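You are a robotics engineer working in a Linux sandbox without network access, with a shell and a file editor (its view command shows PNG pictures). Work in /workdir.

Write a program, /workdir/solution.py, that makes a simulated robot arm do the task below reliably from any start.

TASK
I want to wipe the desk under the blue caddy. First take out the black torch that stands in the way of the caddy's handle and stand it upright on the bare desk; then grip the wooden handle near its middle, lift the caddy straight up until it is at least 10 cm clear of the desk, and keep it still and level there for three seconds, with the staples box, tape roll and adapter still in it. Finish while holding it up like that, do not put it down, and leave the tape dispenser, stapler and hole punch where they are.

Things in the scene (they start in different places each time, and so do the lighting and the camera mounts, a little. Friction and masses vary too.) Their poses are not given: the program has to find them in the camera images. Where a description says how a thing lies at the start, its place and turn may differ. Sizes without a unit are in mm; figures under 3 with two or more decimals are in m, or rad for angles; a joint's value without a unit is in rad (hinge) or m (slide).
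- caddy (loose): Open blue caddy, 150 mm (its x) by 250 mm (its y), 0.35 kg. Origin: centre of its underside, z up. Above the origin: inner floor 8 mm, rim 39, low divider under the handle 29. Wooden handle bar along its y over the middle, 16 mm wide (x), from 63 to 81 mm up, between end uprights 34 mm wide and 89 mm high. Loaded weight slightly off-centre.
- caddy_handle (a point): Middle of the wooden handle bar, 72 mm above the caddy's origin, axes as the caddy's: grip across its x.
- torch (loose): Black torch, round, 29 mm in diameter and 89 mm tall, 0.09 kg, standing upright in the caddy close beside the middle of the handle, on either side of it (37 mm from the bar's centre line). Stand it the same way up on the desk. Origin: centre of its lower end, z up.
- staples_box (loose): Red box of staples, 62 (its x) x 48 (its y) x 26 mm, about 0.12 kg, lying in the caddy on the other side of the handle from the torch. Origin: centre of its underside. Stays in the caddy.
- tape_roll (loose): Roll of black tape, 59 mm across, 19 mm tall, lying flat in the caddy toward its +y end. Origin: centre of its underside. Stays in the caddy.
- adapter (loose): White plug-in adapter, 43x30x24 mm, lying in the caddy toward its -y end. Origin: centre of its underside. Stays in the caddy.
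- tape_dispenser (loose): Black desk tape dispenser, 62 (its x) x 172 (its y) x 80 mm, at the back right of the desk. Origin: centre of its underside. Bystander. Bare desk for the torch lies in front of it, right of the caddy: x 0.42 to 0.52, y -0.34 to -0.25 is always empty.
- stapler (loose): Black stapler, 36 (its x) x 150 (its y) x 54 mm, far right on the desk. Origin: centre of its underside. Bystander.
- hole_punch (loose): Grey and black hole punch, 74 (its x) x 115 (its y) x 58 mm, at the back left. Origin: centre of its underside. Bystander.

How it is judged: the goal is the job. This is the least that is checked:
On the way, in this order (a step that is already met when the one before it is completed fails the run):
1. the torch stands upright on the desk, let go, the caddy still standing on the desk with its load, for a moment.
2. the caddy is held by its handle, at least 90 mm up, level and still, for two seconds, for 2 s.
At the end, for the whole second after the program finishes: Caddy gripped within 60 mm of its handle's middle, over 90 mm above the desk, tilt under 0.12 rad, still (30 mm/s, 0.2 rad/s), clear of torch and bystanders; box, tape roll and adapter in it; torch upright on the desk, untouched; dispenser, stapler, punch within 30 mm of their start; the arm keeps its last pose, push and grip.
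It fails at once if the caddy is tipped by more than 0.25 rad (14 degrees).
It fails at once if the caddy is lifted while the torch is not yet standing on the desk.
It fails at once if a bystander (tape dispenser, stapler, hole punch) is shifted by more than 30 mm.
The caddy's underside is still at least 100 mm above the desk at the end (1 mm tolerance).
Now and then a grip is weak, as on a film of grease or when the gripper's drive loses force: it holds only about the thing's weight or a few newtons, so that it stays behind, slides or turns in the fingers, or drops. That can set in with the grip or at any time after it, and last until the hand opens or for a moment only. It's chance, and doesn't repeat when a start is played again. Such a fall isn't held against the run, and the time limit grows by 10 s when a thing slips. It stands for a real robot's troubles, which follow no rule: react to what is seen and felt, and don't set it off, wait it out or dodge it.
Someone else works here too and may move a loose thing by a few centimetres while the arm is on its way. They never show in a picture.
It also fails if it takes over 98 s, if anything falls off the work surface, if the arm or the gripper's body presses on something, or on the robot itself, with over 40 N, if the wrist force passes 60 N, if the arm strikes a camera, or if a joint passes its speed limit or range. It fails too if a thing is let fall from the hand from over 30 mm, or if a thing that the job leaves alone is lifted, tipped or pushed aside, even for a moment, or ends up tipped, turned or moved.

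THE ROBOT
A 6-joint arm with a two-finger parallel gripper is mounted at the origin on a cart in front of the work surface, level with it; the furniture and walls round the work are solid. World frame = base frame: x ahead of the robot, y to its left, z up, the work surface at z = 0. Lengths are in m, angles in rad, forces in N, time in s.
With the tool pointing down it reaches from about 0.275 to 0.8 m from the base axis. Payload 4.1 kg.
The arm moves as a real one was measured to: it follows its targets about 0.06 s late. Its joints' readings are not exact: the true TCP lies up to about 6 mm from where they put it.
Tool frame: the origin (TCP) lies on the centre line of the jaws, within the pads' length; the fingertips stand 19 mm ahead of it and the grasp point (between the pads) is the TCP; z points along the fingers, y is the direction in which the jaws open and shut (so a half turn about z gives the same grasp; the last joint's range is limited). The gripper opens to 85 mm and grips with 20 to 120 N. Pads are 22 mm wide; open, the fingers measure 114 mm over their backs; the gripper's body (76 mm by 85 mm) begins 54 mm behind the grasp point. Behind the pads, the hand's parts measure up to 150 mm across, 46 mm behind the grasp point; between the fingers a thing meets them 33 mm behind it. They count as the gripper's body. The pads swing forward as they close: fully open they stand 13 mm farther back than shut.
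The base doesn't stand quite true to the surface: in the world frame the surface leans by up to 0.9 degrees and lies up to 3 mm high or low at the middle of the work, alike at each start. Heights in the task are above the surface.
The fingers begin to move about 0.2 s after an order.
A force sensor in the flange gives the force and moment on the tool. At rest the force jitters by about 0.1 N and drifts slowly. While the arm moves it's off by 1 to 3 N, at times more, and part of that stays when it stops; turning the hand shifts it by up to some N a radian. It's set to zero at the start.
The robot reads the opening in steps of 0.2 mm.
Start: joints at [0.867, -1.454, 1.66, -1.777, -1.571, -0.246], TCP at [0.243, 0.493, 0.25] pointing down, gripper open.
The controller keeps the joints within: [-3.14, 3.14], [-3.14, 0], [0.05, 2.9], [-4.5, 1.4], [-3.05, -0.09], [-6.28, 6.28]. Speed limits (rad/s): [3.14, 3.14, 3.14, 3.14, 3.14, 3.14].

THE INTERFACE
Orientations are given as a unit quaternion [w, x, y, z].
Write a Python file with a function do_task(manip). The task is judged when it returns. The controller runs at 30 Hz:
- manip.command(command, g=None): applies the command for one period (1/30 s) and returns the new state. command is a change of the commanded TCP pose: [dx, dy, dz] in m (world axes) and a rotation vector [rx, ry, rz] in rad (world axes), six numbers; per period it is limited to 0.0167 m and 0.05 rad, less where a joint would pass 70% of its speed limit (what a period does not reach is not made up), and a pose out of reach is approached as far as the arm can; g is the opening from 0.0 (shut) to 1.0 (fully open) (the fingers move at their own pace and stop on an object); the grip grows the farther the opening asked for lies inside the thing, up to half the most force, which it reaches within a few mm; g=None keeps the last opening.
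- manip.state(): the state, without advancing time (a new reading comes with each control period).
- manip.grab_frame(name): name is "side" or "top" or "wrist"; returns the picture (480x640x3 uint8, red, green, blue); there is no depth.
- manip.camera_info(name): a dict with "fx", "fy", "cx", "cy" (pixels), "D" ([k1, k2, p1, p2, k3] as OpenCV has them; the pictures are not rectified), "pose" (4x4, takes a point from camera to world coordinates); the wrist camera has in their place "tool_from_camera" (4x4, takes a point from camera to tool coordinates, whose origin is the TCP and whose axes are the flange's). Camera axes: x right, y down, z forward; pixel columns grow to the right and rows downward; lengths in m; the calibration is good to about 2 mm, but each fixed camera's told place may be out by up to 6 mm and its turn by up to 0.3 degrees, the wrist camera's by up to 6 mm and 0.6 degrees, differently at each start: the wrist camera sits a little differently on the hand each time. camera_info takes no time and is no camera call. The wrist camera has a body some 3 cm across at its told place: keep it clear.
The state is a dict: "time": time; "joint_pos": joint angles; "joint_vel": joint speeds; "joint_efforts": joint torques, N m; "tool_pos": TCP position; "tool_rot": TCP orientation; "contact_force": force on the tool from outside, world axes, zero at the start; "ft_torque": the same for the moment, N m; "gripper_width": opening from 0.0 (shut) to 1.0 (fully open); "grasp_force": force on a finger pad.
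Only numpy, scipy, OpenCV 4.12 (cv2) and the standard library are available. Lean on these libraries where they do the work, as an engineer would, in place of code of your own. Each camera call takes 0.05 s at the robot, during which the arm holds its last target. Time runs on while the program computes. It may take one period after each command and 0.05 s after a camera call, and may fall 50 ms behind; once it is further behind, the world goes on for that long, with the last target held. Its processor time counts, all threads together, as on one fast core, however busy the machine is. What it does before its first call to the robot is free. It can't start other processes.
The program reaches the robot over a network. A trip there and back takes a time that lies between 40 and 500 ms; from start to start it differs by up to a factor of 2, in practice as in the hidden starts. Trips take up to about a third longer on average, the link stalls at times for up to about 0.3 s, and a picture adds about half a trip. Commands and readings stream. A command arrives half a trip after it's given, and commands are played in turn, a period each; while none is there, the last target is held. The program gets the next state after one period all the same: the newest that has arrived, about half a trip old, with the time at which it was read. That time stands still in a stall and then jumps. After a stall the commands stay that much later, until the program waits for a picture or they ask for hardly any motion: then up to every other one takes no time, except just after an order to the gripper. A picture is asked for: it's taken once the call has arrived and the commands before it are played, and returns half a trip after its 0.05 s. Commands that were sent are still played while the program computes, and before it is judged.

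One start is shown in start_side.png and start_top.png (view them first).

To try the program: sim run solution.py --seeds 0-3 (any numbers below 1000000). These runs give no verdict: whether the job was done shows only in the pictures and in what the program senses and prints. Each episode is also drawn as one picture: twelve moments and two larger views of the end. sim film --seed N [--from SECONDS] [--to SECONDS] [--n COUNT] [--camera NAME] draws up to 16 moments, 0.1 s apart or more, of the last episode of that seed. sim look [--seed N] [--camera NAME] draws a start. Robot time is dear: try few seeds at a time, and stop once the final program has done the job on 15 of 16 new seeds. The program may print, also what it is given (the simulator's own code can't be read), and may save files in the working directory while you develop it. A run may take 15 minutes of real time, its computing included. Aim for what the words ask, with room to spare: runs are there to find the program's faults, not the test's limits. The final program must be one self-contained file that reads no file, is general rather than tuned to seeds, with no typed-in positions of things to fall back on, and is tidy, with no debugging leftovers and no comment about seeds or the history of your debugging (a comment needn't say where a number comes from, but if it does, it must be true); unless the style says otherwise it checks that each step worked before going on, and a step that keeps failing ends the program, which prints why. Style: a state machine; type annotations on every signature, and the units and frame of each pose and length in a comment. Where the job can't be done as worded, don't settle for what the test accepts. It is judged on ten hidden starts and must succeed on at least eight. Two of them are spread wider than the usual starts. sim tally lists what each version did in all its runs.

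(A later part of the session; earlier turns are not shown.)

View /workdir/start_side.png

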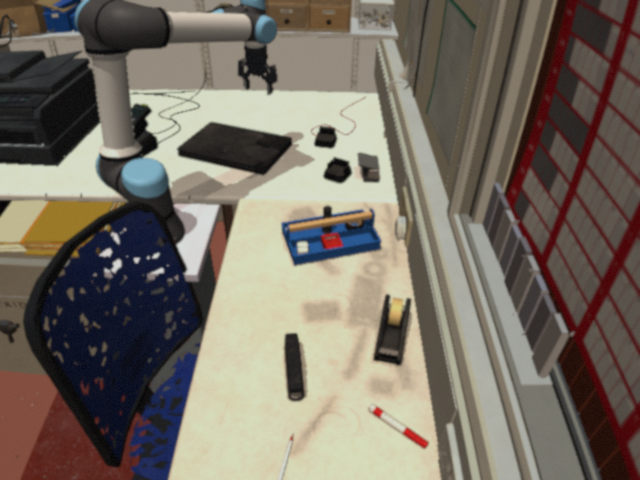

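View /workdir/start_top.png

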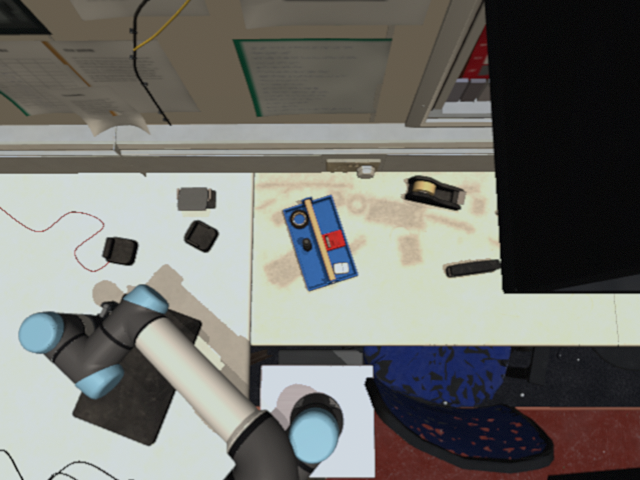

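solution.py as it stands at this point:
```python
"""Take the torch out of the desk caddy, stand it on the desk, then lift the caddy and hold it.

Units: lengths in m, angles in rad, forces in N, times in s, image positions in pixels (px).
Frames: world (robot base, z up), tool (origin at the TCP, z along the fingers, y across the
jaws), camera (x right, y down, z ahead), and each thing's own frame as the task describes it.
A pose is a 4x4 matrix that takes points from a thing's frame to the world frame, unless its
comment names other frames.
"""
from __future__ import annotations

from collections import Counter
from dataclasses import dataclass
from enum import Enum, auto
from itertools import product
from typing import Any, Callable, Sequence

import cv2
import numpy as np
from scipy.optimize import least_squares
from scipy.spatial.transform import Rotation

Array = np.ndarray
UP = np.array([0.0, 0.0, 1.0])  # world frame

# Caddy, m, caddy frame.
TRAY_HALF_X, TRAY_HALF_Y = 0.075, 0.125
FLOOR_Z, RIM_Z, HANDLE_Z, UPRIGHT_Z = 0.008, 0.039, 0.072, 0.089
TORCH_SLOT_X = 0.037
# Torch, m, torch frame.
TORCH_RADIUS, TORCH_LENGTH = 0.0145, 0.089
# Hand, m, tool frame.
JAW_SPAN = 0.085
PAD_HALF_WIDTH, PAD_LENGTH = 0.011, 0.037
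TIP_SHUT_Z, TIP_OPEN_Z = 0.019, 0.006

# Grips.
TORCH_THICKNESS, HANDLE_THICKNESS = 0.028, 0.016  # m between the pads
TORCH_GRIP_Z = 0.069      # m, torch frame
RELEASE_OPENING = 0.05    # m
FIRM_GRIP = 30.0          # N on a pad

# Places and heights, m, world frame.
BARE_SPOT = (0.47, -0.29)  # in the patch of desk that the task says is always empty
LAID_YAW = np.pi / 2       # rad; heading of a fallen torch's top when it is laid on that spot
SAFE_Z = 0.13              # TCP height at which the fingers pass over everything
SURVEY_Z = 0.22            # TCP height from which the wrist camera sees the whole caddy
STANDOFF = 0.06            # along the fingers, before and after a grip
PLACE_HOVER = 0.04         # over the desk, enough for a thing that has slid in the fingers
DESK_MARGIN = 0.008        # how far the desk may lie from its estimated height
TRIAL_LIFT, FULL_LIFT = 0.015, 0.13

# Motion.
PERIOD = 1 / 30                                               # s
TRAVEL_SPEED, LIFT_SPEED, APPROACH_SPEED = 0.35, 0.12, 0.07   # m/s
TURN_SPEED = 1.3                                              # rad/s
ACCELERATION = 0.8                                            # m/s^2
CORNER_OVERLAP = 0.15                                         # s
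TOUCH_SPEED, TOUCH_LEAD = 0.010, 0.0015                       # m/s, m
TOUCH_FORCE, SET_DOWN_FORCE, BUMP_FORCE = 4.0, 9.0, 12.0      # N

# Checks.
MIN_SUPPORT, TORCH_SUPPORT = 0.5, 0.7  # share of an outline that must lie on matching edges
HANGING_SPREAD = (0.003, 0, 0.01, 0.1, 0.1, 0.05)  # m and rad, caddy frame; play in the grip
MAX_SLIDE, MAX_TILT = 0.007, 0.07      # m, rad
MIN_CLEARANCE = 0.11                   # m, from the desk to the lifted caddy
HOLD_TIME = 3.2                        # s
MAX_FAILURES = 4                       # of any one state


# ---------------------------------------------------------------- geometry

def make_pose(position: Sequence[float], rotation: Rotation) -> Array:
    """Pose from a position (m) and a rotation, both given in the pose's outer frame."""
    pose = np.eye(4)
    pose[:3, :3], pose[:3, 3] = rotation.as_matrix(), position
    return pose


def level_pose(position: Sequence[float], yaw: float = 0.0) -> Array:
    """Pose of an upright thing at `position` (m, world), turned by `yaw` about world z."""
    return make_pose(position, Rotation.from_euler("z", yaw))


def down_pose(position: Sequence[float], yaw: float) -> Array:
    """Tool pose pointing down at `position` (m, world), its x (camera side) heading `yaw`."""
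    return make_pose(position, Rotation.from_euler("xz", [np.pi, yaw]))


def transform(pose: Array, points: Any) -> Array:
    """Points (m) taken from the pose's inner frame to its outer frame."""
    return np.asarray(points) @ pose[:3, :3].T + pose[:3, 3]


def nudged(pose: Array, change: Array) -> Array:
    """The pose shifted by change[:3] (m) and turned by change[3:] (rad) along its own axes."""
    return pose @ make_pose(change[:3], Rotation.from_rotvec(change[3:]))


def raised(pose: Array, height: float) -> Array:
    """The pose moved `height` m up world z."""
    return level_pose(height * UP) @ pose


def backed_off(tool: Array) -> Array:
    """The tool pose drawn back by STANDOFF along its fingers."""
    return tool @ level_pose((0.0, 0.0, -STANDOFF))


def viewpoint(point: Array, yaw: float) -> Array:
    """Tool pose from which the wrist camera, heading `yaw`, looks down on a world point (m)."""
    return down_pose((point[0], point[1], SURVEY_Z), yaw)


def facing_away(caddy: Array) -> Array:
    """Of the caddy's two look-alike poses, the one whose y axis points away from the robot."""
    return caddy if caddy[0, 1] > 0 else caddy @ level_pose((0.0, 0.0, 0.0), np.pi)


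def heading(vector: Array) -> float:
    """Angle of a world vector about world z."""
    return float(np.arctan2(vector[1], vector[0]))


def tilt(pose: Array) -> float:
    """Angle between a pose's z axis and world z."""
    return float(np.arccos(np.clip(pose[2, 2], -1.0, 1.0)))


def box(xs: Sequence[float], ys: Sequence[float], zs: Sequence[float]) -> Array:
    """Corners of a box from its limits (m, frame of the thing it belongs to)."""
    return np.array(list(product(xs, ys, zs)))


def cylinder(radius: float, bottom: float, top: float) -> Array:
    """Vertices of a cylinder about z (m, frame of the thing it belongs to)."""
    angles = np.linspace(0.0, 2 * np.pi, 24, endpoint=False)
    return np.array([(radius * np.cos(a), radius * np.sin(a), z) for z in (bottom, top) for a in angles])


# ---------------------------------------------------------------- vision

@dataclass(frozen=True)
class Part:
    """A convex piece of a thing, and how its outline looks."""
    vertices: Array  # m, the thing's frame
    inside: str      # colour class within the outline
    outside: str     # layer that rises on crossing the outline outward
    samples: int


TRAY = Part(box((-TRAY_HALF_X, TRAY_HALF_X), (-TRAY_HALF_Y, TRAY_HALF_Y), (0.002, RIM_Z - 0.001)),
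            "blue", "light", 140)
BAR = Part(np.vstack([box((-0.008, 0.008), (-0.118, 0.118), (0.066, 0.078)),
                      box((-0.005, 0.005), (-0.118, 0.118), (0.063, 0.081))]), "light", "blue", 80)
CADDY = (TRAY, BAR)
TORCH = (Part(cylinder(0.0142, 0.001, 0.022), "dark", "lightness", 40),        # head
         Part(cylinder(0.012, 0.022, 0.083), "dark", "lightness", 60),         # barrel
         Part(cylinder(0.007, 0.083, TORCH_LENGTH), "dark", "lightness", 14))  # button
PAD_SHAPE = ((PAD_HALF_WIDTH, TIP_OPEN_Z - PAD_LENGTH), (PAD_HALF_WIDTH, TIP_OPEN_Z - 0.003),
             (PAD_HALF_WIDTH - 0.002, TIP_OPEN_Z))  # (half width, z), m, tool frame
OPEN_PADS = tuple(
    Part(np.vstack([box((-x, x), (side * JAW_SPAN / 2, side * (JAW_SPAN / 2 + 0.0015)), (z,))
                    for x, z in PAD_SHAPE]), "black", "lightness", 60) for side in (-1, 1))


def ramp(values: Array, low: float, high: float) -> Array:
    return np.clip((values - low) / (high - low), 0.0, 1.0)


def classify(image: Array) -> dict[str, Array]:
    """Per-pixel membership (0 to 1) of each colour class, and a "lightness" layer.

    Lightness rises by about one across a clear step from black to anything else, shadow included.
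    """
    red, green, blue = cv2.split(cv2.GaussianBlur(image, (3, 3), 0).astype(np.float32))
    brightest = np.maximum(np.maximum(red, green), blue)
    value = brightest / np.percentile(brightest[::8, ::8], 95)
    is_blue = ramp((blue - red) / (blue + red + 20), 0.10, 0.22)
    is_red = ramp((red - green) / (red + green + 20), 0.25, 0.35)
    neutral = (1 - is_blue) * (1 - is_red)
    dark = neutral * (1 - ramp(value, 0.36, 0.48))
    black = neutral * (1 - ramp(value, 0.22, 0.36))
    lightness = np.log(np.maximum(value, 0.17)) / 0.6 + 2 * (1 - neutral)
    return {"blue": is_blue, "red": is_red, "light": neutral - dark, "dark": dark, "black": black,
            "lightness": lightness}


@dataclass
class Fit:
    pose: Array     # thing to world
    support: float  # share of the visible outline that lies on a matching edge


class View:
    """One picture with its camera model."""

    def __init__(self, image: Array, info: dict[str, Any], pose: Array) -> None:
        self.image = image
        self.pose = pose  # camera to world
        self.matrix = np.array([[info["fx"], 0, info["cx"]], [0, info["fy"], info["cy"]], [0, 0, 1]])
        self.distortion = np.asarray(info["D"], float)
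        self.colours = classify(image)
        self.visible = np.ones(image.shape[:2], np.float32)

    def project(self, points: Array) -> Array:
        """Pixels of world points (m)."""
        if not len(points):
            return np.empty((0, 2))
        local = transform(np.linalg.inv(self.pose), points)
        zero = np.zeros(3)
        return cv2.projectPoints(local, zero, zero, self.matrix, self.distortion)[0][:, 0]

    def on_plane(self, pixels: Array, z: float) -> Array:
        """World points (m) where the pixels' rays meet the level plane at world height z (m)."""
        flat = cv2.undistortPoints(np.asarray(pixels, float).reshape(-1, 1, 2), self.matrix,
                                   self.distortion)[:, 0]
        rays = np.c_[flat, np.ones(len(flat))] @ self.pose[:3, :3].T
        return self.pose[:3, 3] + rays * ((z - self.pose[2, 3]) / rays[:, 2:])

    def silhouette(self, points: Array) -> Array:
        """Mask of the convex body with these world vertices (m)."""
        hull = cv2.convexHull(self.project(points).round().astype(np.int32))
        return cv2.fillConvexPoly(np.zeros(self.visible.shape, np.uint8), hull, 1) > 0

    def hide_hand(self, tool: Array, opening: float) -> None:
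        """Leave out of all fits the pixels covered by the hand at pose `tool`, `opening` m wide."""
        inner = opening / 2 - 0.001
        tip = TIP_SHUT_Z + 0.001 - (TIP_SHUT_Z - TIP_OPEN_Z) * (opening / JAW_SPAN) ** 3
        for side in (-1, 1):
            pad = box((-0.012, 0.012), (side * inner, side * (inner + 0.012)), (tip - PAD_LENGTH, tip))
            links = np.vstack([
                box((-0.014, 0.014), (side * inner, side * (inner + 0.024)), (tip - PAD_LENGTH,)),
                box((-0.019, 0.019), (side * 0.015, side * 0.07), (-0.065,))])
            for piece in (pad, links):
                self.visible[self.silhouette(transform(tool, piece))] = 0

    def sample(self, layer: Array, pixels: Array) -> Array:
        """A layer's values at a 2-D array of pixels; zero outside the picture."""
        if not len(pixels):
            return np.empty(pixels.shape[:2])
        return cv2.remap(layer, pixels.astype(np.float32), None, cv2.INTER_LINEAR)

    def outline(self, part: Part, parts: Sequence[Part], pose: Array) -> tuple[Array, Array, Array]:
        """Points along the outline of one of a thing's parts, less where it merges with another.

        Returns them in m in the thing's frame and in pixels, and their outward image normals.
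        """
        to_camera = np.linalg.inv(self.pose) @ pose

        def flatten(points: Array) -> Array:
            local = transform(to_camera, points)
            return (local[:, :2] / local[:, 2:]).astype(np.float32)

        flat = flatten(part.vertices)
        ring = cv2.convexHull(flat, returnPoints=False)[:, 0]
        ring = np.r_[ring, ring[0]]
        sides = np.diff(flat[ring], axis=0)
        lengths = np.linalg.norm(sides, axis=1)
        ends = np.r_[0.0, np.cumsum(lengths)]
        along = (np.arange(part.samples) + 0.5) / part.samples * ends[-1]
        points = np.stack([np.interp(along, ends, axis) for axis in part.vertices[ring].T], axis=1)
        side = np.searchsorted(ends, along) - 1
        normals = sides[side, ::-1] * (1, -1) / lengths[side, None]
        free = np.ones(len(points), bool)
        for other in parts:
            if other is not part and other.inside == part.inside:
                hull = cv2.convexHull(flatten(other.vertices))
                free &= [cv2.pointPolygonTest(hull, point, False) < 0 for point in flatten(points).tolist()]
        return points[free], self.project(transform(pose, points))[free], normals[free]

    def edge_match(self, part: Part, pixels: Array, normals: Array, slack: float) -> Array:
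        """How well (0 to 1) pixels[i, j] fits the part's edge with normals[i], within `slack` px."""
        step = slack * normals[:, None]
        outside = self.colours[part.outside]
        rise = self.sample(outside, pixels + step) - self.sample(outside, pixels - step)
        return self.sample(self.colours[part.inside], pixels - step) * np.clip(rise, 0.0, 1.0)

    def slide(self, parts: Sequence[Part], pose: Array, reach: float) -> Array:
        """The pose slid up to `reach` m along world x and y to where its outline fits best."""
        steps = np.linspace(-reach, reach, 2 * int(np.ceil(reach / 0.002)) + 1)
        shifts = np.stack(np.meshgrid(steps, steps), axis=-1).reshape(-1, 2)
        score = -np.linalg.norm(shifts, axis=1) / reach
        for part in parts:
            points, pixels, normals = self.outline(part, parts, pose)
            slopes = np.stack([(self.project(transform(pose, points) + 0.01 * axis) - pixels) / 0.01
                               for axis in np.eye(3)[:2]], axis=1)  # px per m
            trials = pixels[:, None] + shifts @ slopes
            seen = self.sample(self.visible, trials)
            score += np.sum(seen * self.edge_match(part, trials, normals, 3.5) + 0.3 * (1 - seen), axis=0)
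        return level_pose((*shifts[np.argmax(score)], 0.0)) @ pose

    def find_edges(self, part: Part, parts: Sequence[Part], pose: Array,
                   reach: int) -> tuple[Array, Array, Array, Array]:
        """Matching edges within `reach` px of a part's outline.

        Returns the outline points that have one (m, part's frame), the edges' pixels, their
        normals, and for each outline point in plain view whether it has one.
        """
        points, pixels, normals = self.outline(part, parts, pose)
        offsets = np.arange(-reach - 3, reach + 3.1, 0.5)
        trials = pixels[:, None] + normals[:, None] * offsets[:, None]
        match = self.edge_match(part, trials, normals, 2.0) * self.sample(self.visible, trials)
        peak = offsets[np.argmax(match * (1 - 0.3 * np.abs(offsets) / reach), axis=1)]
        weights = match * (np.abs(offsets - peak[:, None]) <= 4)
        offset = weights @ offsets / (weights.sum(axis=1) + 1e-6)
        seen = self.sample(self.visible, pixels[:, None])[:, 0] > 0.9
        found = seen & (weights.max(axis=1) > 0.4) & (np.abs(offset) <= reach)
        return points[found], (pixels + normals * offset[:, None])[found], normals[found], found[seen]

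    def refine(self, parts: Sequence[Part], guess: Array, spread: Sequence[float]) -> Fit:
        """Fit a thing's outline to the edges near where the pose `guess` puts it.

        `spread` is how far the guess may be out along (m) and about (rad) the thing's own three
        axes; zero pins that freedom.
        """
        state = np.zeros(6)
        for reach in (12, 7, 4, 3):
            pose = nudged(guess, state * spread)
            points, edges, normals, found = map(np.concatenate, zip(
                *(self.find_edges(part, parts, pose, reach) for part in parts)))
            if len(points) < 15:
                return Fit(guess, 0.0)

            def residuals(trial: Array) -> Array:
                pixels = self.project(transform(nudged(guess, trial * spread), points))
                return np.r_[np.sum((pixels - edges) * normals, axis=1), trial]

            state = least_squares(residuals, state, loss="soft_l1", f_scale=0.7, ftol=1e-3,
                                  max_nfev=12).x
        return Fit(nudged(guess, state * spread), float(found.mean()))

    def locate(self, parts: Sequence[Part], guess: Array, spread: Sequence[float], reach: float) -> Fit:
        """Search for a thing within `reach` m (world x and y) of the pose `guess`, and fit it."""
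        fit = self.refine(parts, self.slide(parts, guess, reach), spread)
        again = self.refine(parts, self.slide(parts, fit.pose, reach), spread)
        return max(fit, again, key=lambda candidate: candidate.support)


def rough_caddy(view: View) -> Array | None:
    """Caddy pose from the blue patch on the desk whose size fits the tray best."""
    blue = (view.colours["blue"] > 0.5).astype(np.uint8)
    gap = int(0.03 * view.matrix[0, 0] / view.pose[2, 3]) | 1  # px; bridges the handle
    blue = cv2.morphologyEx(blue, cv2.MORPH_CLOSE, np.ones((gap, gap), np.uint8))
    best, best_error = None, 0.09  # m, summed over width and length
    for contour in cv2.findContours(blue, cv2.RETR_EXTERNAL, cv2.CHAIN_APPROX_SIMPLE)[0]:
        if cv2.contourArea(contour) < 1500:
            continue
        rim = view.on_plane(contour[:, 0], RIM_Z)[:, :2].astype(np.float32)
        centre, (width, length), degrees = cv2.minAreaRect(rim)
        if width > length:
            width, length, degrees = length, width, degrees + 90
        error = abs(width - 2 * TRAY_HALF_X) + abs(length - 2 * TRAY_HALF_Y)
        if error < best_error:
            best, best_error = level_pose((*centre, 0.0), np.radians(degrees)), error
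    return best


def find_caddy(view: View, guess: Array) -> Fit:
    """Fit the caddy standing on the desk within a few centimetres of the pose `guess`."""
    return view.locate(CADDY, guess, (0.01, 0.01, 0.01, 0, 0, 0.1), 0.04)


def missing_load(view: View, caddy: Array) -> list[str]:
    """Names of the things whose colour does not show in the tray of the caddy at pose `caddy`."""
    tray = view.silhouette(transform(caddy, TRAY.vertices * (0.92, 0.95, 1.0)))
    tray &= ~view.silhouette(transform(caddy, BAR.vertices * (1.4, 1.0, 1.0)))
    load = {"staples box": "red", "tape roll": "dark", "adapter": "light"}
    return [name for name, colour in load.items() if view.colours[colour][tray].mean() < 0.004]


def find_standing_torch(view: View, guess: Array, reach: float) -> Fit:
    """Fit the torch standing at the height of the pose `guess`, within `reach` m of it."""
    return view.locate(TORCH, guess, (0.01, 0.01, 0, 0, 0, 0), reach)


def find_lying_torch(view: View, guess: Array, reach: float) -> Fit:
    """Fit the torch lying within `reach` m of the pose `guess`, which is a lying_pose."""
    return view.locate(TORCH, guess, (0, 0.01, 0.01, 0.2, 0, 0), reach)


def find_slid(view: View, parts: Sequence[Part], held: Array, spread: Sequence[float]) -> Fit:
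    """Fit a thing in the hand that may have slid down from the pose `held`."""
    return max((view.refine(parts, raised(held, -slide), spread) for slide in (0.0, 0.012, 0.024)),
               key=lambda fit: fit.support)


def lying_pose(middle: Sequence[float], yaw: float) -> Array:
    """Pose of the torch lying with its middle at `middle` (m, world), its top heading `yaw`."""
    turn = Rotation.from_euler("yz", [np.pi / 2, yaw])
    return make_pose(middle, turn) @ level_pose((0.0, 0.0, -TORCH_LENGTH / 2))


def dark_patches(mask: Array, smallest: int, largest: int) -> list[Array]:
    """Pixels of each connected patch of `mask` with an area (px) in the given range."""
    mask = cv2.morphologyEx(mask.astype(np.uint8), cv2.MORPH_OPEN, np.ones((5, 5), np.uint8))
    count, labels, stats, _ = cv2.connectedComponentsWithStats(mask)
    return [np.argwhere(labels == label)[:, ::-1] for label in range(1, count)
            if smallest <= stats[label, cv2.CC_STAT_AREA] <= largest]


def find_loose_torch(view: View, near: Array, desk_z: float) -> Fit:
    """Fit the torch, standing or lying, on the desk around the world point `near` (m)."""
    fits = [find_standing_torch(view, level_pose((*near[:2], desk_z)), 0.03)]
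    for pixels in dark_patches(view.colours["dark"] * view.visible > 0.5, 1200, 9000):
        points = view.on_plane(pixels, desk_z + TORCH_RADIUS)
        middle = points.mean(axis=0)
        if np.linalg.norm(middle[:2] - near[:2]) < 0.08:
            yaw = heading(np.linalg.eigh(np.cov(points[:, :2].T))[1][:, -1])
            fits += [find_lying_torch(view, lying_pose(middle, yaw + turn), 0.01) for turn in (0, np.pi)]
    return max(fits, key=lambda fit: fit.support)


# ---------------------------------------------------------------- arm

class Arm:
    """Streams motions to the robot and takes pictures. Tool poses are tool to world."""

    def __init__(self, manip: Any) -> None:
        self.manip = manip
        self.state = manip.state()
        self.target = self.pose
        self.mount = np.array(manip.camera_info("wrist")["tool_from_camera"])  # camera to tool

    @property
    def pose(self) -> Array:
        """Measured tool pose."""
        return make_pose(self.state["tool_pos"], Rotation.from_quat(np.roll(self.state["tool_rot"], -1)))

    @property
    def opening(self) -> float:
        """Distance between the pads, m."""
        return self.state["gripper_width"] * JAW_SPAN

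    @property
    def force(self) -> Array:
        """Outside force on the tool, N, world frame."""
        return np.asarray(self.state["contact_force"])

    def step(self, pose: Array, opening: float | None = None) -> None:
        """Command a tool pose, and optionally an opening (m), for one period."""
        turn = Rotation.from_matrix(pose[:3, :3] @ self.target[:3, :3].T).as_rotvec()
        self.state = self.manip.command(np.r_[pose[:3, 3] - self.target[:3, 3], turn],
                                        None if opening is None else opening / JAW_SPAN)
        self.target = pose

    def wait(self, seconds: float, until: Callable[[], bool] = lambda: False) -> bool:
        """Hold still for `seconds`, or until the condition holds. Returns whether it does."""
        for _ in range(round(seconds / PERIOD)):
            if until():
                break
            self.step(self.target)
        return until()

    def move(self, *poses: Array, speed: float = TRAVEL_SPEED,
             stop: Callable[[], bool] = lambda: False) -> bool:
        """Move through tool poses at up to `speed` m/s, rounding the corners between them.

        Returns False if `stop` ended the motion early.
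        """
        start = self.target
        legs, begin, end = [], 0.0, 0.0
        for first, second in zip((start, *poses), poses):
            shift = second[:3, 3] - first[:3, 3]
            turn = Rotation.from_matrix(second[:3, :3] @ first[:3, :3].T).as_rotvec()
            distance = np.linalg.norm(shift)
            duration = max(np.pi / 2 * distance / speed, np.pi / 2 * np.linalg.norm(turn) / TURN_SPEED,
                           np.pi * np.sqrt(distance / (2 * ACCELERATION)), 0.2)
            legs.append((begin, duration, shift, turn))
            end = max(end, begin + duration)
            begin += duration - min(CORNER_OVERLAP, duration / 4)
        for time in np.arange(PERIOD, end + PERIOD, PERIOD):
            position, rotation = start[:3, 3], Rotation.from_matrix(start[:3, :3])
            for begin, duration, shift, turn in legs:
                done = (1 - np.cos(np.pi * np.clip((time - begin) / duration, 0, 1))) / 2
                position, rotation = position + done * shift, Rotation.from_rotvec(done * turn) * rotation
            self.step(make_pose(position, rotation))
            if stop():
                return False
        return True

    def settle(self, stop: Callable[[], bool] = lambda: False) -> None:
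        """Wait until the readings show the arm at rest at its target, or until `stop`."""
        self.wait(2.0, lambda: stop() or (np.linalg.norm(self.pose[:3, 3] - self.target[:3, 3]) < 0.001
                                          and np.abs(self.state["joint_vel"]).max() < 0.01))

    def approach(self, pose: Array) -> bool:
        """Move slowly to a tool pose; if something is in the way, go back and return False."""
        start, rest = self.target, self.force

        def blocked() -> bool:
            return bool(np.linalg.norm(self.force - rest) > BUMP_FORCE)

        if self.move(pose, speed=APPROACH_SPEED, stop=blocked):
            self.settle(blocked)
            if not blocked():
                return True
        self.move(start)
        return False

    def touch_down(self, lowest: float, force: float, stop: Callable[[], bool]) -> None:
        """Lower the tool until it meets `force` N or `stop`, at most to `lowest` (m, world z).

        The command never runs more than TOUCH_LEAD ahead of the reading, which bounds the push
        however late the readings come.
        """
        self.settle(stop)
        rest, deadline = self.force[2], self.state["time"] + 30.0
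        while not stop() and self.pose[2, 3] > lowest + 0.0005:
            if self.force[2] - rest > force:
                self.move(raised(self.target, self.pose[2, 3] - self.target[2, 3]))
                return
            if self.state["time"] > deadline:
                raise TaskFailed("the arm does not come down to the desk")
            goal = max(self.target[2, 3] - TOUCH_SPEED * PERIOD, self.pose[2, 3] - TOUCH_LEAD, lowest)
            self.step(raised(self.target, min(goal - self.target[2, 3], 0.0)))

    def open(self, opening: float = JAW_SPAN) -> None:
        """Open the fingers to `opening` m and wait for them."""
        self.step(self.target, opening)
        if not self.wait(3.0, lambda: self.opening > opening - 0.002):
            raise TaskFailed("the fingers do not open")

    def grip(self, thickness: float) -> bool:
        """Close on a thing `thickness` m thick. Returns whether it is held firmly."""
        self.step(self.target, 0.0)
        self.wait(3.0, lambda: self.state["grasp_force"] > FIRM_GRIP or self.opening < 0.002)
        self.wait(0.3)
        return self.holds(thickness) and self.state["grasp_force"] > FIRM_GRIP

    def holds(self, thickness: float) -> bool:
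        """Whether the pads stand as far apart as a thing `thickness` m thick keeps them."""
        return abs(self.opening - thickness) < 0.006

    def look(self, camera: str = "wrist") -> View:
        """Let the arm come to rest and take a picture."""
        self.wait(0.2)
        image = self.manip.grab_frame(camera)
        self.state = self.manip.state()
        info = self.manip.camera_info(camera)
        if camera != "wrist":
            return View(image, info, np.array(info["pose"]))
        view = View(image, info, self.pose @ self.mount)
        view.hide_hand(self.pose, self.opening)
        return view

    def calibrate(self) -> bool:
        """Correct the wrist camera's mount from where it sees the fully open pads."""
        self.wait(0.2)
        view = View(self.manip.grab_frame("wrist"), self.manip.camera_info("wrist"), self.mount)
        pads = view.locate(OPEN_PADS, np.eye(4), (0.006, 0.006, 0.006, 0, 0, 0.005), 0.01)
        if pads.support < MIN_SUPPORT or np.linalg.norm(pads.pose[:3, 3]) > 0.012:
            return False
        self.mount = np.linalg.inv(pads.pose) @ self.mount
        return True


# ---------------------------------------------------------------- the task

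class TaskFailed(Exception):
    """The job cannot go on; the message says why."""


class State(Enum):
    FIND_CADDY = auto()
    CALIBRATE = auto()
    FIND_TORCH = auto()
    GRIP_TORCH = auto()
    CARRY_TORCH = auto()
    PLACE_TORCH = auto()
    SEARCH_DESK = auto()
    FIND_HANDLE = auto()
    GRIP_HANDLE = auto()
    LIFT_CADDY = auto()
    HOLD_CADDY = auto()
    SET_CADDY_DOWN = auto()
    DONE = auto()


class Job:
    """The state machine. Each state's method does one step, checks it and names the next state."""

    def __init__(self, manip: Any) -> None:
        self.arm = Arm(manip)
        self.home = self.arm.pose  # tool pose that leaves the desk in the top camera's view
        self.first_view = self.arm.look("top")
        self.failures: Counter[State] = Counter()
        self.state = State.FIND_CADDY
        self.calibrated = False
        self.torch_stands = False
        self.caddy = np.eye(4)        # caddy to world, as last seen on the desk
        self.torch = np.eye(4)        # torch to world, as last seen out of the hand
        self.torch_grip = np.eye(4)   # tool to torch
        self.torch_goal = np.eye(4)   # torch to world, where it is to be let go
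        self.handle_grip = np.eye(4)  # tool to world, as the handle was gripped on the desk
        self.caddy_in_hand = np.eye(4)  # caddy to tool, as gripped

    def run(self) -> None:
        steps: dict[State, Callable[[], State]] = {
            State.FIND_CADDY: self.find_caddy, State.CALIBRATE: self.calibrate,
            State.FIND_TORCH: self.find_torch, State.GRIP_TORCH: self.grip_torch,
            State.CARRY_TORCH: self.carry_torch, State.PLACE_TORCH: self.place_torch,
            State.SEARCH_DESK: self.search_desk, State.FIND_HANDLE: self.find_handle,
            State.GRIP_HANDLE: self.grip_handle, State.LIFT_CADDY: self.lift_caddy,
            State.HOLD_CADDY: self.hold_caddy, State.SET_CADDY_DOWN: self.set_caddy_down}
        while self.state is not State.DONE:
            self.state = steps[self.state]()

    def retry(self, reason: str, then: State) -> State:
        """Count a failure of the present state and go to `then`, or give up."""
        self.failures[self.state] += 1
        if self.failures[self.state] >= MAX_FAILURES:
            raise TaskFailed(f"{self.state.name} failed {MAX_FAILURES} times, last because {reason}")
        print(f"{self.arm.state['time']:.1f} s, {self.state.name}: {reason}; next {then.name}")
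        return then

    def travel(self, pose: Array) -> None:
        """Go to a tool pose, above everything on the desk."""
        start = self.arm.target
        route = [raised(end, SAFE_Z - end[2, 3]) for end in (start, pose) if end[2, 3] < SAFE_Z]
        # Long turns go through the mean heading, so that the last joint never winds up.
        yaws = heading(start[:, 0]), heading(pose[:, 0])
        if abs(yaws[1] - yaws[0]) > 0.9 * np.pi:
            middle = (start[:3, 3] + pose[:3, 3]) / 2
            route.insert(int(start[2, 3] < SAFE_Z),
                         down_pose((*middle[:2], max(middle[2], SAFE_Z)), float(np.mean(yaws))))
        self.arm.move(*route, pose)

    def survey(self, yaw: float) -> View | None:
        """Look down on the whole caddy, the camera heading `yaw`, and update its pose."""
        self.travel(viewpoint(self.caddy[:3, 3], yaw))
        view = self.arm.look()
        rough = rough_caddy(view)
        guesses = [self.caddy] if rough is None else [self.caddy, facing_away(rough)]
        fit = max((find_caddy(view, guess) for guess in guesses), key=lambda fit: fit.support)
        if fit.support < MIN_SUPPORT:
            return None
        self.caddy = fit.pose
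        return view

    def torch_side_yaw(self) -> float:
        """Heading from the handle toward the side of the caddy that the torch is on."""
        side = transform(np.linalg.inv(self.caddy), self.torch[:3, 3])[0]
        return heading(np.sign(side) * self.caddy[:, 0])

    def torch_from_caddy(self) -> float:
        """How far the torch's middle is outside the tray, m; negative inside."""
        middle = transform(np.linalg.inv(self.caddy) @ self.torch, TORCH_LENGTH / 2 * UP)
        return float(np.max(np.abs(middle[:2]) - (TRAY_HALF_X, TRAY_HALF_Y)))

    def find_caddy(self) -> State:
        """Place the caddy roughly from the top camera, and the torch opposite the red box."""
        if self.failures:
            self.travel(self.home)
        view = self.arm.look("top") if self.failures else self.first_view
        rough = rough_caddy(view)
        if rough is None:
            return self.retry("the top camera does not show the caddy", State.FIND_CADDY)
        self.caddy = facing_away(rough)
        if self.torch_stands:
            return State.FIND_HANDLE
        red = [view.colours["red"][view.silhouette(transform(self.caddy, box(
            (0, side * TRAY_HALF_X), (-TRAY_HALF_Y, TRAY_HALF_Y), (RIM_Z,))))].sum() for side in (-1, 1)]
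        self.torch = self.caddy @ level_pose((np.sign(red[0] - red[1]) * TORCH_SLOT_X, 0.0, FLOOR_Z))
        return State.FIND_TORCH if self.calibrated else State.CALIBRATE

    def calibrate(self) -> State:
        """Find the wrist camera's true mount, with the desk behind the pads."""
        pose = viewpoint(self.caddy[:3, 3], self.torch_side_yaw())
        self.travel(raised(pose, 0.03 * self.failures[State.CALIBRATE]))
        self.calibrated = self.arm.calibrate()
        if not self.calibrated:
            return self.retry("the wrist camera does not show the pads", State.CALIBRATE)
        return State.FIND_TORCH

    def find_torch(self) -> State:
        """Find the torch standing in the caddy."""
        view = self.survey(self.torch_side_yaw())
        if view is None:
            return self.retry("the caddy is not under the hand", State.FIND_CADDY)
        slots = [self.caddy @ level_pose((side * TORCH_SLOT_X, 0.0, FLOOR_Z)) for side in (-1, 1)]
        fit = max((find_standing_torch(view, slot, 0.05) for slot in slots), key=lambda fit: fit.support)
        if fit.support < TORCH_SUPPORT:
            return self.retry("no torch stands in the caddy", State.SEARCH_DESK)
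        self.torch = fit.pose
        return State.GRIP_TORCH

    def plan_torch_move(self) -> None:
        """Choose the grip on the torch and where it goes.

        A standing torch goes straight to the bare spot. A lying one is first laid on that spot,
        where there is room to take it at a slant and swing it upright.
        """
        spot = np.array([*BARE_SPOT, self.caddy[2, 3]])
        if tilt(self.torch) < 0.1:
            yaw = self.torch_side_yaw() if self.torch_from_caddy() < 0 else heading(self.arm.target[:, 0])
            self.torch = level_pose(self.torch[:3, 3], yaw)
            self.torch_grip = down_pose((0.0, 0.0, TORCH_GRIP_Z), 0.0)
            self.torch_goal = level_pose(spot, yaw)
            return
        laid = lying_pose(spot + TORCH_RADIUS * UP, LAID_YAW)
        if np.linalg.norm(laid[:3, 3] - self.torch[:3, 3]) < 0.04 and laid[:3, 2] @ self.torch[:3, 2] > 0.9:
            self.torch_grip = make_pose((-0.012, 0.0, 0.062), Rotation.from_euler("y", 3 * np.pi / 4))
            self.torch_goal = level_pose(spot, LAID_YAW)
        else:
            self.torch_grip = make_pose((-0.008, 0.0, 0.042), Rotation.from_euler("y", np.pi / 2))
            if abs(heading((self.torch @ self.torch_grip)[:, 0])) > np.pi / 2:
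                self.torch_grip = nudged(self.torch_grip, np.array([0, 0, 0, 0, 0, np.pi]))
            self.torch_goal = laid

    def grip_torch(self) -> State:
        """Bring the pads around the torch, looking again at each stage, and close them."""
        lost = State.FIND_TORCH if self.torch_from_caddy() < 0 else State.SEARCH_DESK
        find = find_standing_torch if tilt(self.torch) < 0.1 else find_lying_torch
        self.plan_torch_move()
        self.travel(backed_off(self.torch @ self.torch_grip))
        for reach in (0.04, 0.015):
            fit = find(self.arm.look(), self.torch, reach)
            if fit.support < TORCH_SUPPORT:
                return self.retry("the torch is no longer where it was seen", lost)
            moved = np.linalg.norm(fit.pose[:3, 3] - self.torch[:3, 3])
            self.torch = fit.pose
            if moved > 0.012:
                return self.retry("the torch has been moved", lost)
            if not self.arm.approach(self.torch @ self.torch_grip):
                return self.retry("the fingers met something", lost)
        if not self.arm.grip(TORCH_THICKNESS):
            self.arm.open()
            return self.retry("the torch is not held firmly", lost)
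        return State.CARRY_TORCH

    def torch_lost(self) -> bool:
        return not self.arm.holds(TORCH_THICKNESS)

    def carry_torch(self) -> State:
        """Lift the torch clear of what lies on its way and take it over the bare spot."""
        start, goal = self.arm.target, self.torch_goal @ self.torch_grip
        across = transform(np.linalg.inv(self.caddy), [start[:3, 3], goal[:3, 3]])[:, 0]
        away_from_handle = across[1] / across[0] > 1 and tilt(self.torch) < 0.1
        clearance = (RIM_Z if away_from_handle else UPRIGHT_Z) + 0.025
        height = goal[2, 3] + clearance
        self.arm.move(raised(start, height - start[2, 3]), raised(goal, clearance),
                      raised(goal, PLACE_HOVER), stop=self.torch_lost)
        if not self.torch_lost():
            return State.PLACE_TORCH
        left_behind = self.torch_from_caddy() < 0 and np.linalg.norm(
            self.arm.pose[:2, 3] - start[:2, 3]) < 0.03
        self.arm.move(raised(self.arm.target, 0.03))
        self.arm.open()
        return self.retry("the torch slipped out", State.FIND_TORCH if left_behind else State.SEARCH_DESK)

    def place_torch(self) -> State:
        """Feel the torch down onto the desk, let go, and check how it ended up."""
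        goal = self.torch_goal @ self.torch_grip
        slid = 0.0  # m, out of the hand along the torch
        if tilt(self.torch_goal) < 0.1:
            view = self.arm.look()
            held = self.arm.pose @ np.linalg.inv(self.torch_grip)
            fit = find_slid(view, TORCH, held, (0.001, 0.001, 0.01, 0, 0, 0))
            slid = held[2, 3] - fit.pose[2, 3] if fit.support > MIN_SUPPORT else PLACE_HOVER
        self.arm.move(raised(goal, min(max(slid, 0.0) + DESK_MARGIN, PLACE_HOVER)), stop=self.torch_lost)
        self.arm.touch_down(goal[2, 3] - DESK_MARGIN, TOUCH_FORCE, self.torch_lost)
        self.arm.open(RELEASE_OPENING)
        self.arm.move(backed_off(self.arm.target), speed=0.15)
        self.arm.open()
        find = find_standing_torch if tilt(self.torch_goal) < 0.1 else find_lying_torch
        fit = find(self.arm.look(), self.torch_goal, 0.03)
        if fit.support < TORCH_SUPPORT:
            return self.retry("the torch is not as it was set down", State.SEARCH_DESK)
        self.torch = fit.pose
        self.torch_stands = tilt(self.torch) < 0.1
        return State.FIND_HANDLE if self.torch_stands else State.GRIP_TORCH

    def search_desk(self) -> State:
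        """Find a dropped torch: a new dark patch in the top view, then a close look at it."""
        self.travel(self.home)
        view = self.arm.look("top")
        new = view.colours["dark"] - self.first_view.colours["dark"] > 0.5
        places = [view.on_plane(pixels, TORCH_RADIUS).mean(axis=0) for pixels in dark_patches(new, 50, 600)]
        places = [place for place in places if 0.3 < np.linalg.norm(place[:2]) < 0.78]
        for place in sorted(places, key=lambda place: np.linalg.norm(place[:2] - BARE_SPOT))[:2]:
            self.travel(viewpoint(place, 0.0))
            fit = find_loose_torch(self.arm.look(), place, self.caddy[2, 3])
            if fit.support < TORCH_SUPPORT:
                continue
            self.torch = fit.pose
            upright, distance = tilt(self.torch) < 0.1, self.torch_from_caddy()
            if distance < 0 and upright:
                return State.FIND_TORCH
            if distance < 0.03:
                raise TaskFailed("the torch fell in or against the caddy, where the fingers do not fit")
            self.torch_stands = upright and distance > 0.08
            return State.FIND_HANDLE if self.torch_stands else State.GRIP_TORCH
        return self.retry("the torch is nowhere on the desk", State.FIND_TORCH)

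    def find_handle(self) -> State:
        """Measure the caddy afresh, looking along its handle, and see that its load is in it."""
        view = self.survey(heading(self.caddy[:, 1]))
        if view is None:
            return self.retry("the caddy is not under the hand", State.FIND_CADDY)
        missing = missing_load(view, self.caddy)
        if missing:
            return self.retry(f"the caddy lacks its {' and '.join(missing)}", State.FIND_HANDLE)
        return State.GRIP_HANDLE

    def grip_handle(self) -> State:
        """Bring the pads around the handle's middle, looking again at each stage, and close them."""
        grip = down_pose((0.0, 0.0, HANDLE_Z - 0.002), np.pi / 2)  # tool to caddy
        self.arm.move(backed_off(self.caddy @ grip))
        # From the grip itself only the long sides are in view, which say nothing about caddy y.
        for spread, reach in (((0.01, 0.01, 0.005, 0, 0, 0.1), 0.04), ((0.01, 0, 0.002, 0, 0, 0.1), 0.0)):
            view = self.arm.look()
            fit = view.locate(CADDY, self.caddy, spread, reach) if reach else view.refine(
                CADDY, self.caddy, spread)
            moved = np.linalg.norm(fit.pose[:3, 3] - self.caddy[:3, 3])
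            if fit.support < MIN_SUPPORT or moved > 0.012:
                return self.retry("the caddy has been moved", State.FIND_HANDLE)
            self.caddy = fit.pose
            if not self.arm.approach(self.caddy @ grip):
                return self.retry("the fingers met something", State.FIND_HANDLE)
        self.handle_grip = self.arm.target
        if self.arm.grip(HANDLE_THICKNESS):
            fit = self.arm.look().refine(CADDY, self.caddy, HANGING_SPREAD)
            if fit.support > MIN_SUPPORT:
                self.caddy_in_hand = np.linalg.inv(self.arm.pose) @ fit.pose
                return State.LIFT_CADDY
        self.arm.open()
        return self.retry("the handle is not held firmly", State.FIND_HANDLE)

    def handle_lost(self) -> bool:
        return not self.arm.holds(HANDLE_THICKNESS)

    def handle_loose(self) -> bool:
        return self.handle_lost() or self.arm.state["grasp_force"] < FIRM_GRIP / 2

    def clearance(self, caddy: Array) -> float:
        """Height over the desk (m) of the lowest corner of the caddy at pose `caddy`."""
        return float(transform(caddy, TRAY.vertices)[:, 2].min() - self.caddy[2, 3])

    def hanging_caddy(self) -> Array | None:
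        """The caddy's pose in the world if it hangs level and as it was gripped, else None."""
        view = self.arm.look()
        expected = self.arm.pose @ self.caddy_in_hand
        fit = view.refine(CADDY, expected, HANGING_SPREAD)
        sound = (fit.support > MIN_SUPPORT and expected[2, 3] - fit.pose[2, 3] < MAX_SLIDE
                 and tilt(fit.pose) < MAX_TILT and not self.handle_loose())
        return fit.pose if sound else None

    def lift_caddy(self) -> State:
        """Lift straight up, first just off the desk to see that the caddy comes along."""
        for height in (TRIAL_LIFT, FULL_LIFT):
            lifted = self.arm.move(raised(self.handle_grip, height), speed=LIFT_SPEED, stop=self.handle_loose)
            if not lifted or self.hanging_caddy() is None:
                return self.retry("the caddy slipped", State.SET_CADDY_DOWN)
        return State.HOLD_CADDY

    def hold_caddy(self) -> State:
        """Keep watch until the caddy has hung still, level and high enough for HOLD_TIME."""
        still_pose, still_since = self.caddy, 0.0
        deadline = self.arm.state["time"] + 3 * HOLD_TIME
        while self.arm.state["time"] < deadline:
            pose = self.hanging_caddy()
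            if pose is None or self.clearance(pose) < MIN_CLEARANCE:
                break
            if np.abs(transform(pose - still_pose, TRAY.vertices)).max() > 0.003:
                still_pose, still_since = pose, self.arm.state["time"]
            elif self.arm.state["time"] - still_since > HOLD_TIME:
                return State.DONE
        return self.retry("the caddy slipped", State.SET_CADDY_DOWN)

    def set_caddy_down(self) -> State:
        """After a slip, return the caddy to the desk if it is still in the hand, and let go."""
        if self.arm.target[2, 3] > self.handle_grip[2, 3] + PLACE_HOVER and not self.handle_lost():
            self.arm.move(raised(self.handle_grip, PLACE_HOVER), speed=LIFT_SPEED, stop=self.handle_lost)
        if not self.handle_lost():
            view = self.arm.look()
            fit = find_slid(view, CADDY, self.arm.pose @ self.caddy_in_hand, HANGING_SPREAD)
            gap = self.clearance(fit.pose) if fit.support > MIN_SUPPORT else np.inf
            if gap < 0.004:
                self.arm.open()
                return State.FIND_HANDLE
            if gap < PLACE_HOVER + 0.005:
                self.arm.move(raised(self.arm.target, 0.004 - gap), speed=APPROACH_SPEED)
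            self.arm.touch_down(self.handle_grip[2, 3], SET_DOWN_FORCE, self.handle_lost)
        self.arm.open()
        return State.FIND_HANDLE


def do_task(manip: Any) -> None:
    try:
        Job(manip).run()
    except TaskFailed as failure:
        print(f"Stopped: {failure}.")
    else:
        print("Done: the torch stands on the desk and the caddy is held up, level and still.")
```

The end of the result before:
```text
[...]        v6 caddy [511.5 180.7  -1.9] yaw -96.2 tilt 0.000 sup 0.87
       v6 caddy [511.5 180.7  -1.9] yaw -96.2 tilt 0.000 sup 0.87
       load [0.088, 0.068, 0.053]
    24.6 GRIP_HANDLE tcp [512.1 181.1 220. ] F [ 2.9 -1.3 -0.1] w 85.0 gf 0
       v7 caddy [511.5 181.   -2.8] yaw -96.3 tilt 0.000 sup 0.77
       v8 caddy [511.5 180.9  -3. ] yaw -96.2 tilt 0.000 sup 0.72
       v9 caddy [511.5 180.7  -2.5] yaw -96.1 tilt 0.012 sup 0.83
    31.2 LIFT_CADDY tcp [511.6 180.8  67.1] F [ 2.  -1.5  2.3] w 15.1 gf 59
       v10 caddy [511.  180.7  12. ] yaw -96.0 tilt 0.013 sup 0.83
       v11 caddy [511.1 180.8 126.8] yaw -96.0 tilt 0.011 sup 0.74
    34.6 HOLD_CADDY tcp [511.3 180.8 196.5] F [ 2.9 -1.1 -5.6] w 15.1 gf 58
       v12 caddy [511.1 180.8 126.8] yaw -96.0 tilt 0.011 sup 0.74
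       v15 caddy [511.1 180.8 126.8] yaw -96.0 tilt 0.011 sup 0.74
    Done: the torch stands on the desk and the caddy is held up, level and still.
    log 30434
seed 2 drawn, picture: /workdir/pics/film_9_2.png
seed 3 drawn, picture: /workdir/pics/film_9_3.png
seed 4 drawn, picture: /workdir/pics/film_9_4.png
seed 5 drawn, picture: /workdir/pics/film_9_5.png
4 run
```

```bash
cd /workdir; python3 - <<'E'
s=open('solution.py').read()
def rep(a,b):
    global s
    assert s.count(a)==1,a
    s=s.replace(a,b)
rep('''        self.state = self.manip.state()
        info =''','''        self.state = self.manip.state()
        if not self.settle():
            self.target = self.pose  # the controller cut a motion short; carry on from here
        info =''')
i=s.index('    def settle'); j=s.index('    def approach')
s=s[:i]+'''    def settle(self, stop: Callable[[], bool] = lambda: False) -> bool:
        """Wait until the readings show the arm at rest at its target, or `stop`; False if neither."""
        def arrived() -> bool:
            error = np.linalg.inv(self.target) @ self.pose
            return bool(np.linalg.norm(error[:3, 3]) < 0.0015
                        and Rotation.from_matrix(error[:3, :3]).magnitude() < 0.01
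                        and np.abs(self.state["joint_vel"]).max() < 0.01)

        return self.wait(2.0, lambda: stop() or arrived())

'''+s[j:]
rep('TURN_SPEED = 1.3','TURN_SPEED = 1.1')
open('solution.py','w').write(s)
E
cat > inj.py <<'E'
def drop(cond,w,n=8):
    st={'k':None}
    def f(arm):
        if st['k'] is None and cond(arm,_J[0].state): st['k']=0; print('   >>> inject',arm.state['time'],arm.target[:3,3]*1e3)
        if st['k'] is not None and st['k']<=n:
            if st['k']==0: arm.manip.command(np.zeros(6),w/.085) if False else setattr(arm,'_g',w/.085)
            if st['k']==n: arm._g=0.0
            st['k']+=1
    return f
def step2(self,pose,opening=None):
    g=getattr(self,'_g',None); self._g=None
    step(self,pose,opening if g is None else g*.085)
Arm.step=step2
def both(*fs):
    def f(a):
        for g in fs: g(a)
    return f
E
(cat solution.py hooks.py inj.py; echo "INJECT=both(drop(lambda a,s:s is State.CARRY_TORCH and a.target[2,3]>.095,.034),drop(lambda a,s:s is State.HOLD_CADDY,.03))") > devA.py
(cat solution.py hooks.py inj.py; echo "INJECT=drop(lambda a,s:s is State.CARRY_TORCH and a.target[1,3]<-.19,.034)") > devB.py
sim run devA.py --seeds 6; sim run devB.py --seeds 7
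```

```text
seed 6: ran (45.56 s, 0.73 s of it while the program computed)
  peaks (forces smoothed over 0.04 s; joint_speed as a share of its limit): {'wrist_N': 19.23, 'joint_speed': 0.26}
  printed:
    0.5 FIND_CADDY tcp [243.1 493.4 250.3] F [-0.1  0.  -0.2] w 85.0 gf 0
    0.5 CALIBRATE tcp [243.1 493.4 250.3] F [-0.1  0.  -0.2] w 85.0 gf 0
       v0 pads [ 1.   1.4 -6.3] yaw 0.0 tilt 0.000 sup 0.74
    3.2 FIND_TORCH tcp [446.5  23.2 220.9] F [ 2.3 -4.7  0.9] w 85.0 gf 0
       v1 caddy [452.1  14.9  -1.9] yaw -35.2 tilt 0.000 sup 0.86
       v1 caddy [452.1  14.9  -1.9] yaw -35.2 tilt 0.000 sup 0.86
       v1 torch [468.2  79.    6.1] yaw -35.2 tilt 0.000 sup 0.32
       v1 torch [479.6 -11.7   6.1] yaw -35.2 tilt 0.000 sup 1.00
    4.5 GRIP_TORCH tcp [452.9   8.6 220. ] F [ 1.6 -5.4  0.1] w 85.0 gf 0
       v2 torch [479.5 -12.3   6.1] yaw -35.2 tilt 0.000 sup 1.00
       v3 torch [480.1 -13.    6.1] yaw -35.2 tilt 0.000 sup 1.00
    9.9 CARRY_TORCH tcp [480.2 -13.1  75.3] F [ 1.1 -5.4  3.5] w 27.6 gf 59
       >>> inject 10.1333 [480.1 -13.   99. ]
    12.4 s, CARRY_TORCH: the torch slipped out; next FIND_TORCH
    12.4 FIND_TORCH tcp [477.7 -79.4 161.1] F [ 1.6 -5.7 -0. ] w 85.0 gf 0
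       v4 caddy [452.3  14.8  -1.6] yaw -35.2 tilt 0.000 sup 0.87
       v4 caddy [452.3  14.8  -1.6] yaw -35.2 tilt 0.000 sup 0.87
       v4 torch [479.7 -12.9   6.4] yaw -35.2 tilt 0.000 sup 1.00
       v4 torch [479.7 -12.9   6.4] yaw -35.2 tilt 0.000 sup 1.00
    13.9 GRIP_TORCH tcp [452.1  14.9 220. ] F [ 1.6 -6.1  0.1] w 85.0 gf 0
       v5 torch [479.6 -13.5   6.4] yaw -35.2 tilt 0.000 sup 1.00
       v6 torch [480.3 -14.4   6.4] yaw -35.2 tilt 0.000 sup 1.00
    19.3 CARRY_TORCH tcp [480.4 -14.5  75.5] F [ 1.1 -5.3  3.4] w 27.6 gf 59
    21.3 PLACE_TORCH tcp [ 470.4 -275.3  131.2] F [ 1.9 -6.  -1.1] w 27.6 gf 59
       v7 torch [ 469.1 -289.2   36.4] yaw -35.2 tilt 0.000 sup 1.00
       v7 torch [ 469.1 -289.2   36.4] yaw -35.2 tilt 0.000 sup 1.00
       v7 torch [ 470.  -289.8   22.5] yaw -35.2 tilt 0.000 sup 0.51
       v8 torch [ 469.5 -289.2   -1.6] yaw -35.2 tilt 0.000 sup 1.00
    28.0 FIND_HANDLE tcp [ 470.  -290.   127.9] F [ 1.8 -5.7 -0. ] w 85.0 gf 0
       v9 caddy [451.4  12.6  -1. ] yaw -35.1 tilt 0.000 sup 0.88
       v9 caddy [451.4  12.6  -1. ] yaw -35.1 tilt 0.000 sup 0.88
       load [0.09, 0.067, 0.057]
    31.1 GRIP_HANDLE tcp [452.3  14.8 220. ] F [ 0.5 -0.3  0.1] w 85.0 gf 0
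       v10 caddy [452.1  12.1  -1.2] yaw -35.1 tilt 0.000 sup 0.80
       v11 caddy [452.5  11.9  -2.3] yaw -34.9 tilt 0.000 sup 0.83
       v12 caddy [451.7  12.4  -1.7] yaw -35.1 tilt 0.017 sup 0.91
    37.1 LIFT_CADDY tcp [452.7  11.8  67.9] F [ 2.4 -1.1  1.1] w 15.1 gf 59
       v13 caddy [451.3  12.4  12.7] yaw -34.9 tilt 0.015 sup 0.91
       v14 caddy [451.4  12.4 127.7] yaw -34.9 tilt 0.015 sup 0.91
    40.3 HOLD_CADDY tcp [452.2  11.9 197.2] F [ 0.3 -0.2 -6.7] w 15.1 gf 59
       >>> inject 40.3083 [452.5  11.9 197.7]
       v15 caddy [451.8  12.3 128.1] yaw -34.9 tilt 0.014 sup 0.76
    41.0 s, HOLD_CADDY: the caddy slipped; next SET_CADDY_DOWN
    41.0 SET_CADDY_DOWN tcp [452.5  11.9 197.7] F [ 0.1 -0.  -0.4] w 30.0 gf 0
    Stopped: the fingers do not open.
    log 38223
seed 6 drawn, picture: /workdir/pics/film_10_6.png
1 run
seed 7: ran (81.19 s, 0.63 s of it while the program computed)
  peaks (forces smoothed over 0.04 s; joint_speed as a share of its limit): {'wrist_N': 21.56, 'joint_speed': 0.48}
  printed:
    0.6 FIND_CADDY tcp [243.1 493.3 250.3] F [-0.1  0.   0.2] w 85.0 gf 0
    0.6 CALIBRATE tcp [243.1 493.3 250.3] F [-0.1  0.   0.2] w 85.0 gf 0
       v0 pads [ 0.9 -2.1 -3.5] yaw -0.0 tilt 0.000 sup 0.74
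    3.0 FIND_TORCH tcp [494.4  81.  221.2] F [-1.9  1.  -0.1] w 85.0 gf 0
       v1 caddy [499.   60.6  -1.7] yaw -52.8 tilt 0.000 sup 0.68
       v1 caddy [499.   60.6  -1.7] yaw -52.8 tilt 0.000 sup 0.68
       v1 torch [482.4  93.8   6.3] yaw -52.8 tilt 0.000 sup 1.00
       v1 torch [482.4  93.8   6.3] yaw -52.8 tilt 0.000 sup 1.00
    4.5 GRIP_TORCH tcp [505.4  63.1 220. ] F [-2.1  1.3  0.2] w 85.0 gf 0
       v2 torch [482.9  94.8   6.3] yaw 127.2 tilt 0.000 sup 1.00
       v3 torch [482.8  95.3   6.3] yaw 127.2 tilt 0.000 sup 0.99
    10.2 CARRY_TORCH tcp [482.9  95.3  75.5] F [-2.7  1.2  3.1] w 27.6 gf 59
       >>> inject 12.0167 [ 473.3 -190.   181.3]
    14.7 s, CARRY_TORCH: the torch slipped out; next SEARCH_DESK
    14.7 SEARCH_DESK tcp [ 470.  -290.   154.2] F [-2.1  1.  -0.3] w 84.7 gf 0
       v4 torch [ 470.1 -364.3   -1.7] yaw 0.0 tilt 0.000 sup 0.36
       v4 torch [ 448.7 -380.9   12.8] yaw 71.6 tilt 1.571 sup 0.71
       v4 torch [ 461.  -292.8   12.8] yaw -97.1 tilt 1.571 sup 1.00
    23.8 GRIP_TORCH tcp [ 458.5 -335.7  220. ] F [-0.6 -2.3 -0.4] w 85.0 gf 0
       v5 torch [ 463.3 -294.5   12.8] yaw -97.1 tilt 1.571 sup 0.96
       v6 torch [ 463.7 -294.3   12.8] yaw -97.1 tilt 1.571 sup 0.88
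    31.2 CARRY_TORCH tcp [ 457.9 -336.    21.1] F [-0.7  0.8  3.4] w 26.9 gf 59
    36.7 PLACE_TORCH tcp [ 470.1 -292.6  114.3] F [-3.  -3.1 -0.2] w 26.9 gf 59
       v7 torch [ 470.  -333.7   12.8] yaw 90.0 tilt 1.571 sup 0.97
    43.1 GRIP_TORCH tcp [ 470.  -292.5   80.9] F [-3.5 -3.3 -0.6] w 85.0 gf 0
       v8 torch [ 470.3 -335.1   12.8] yaw 90.0 tilt 1.571 sup 0.99
       v9 torch [ 470.3 -335.6   12.8] yaw 90.0 tilt 1.571 sup 0.92
    50.0 CARRY_TORCH tcp [ 470.6 -273.7   25. ] F [-3.1 -0.8  2.6] w 26.8 gf 59
    53.6 PLACE_TORCH tcp [ 470.  -302.1  148.1] F [-3.1 -3.1 -2. ] w 26.8 gf 59
       v10 torch [ 470.1 -290.    38.1] yaw 90.0 tilt 0.000 sup 0.82
       v10 torch [ 470.2 -288.6   30.3] yaw 90.0 tilt 0.000 sup 0.58
       v10 torch [ 470.  -289.6   16.7] yaw 90.0 tilt 0.000 sup 0.30
       v11 torch [ 470.1 -287.1   -1.7] yaw 90.0 tilt 0.000 sup 0.97
    60.9 FIND_HANDLE tcp [ 470.  -344.4  104.6] F [-3.2 -3.4 -2.1] w 85.0 gf 0
       v12 caddy [496.6  61.   -1.4] yaw -52.9 tilt 0.000 sup 0.83
       v12 caddy [496.6  61.   -1.4] yaw -52.9 tilt 0.000 sup 0.83
       load [0.096, 0.072, 0.052]
    65.2 GRIP_HANDLE tcp [498.9  60.6 220. ] F [ 0.2 -1.4 -0.3] w 85.0 gf 0
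       v13 caddy [497.   61.2  -2. ] yaw -53.0 tilt 0.000 sup 0.69
       v14 caddy [497.2  61.   -3. ] yaw -52.8 tilt 0.000 sup 0.60
       v15 caddy [496.8  61.4  -2.3] yaw -52.9 tilt 0.019 sup 0.72
    71.7 LIFT_CADDY tcp [497.2  60.9  67.1] F [-0.9 -1.9  2.8] w 15.1 gf 58
       v16 caddy [496.4  61.5  12.1] yaw -52.7 tilt 0.020 sup 0.73
       v17 caddy [496.5  61.4 126.9] yaw -52.7 tilt 0.018 sup 0.72
    75.1 HOLD_CADDY tcp [496.9  61.  196.5] F [ 0.4 -1.  -5.6] w 15.1 gf 59
       v18 caddy [496.5  61.4 126.9] yaw -52.7 tilt 0.018 sup 0.72
       v21 caddy [496.5  61.4 127. ] yaw -52.7 tilt 0.018 sup 0.72
    Done: the torch stands on the desk and the caddy is held up, level and still.
    log 54860
seed 7 drawn, picture: /workdir/pics/film_11_7.png
1 run
```

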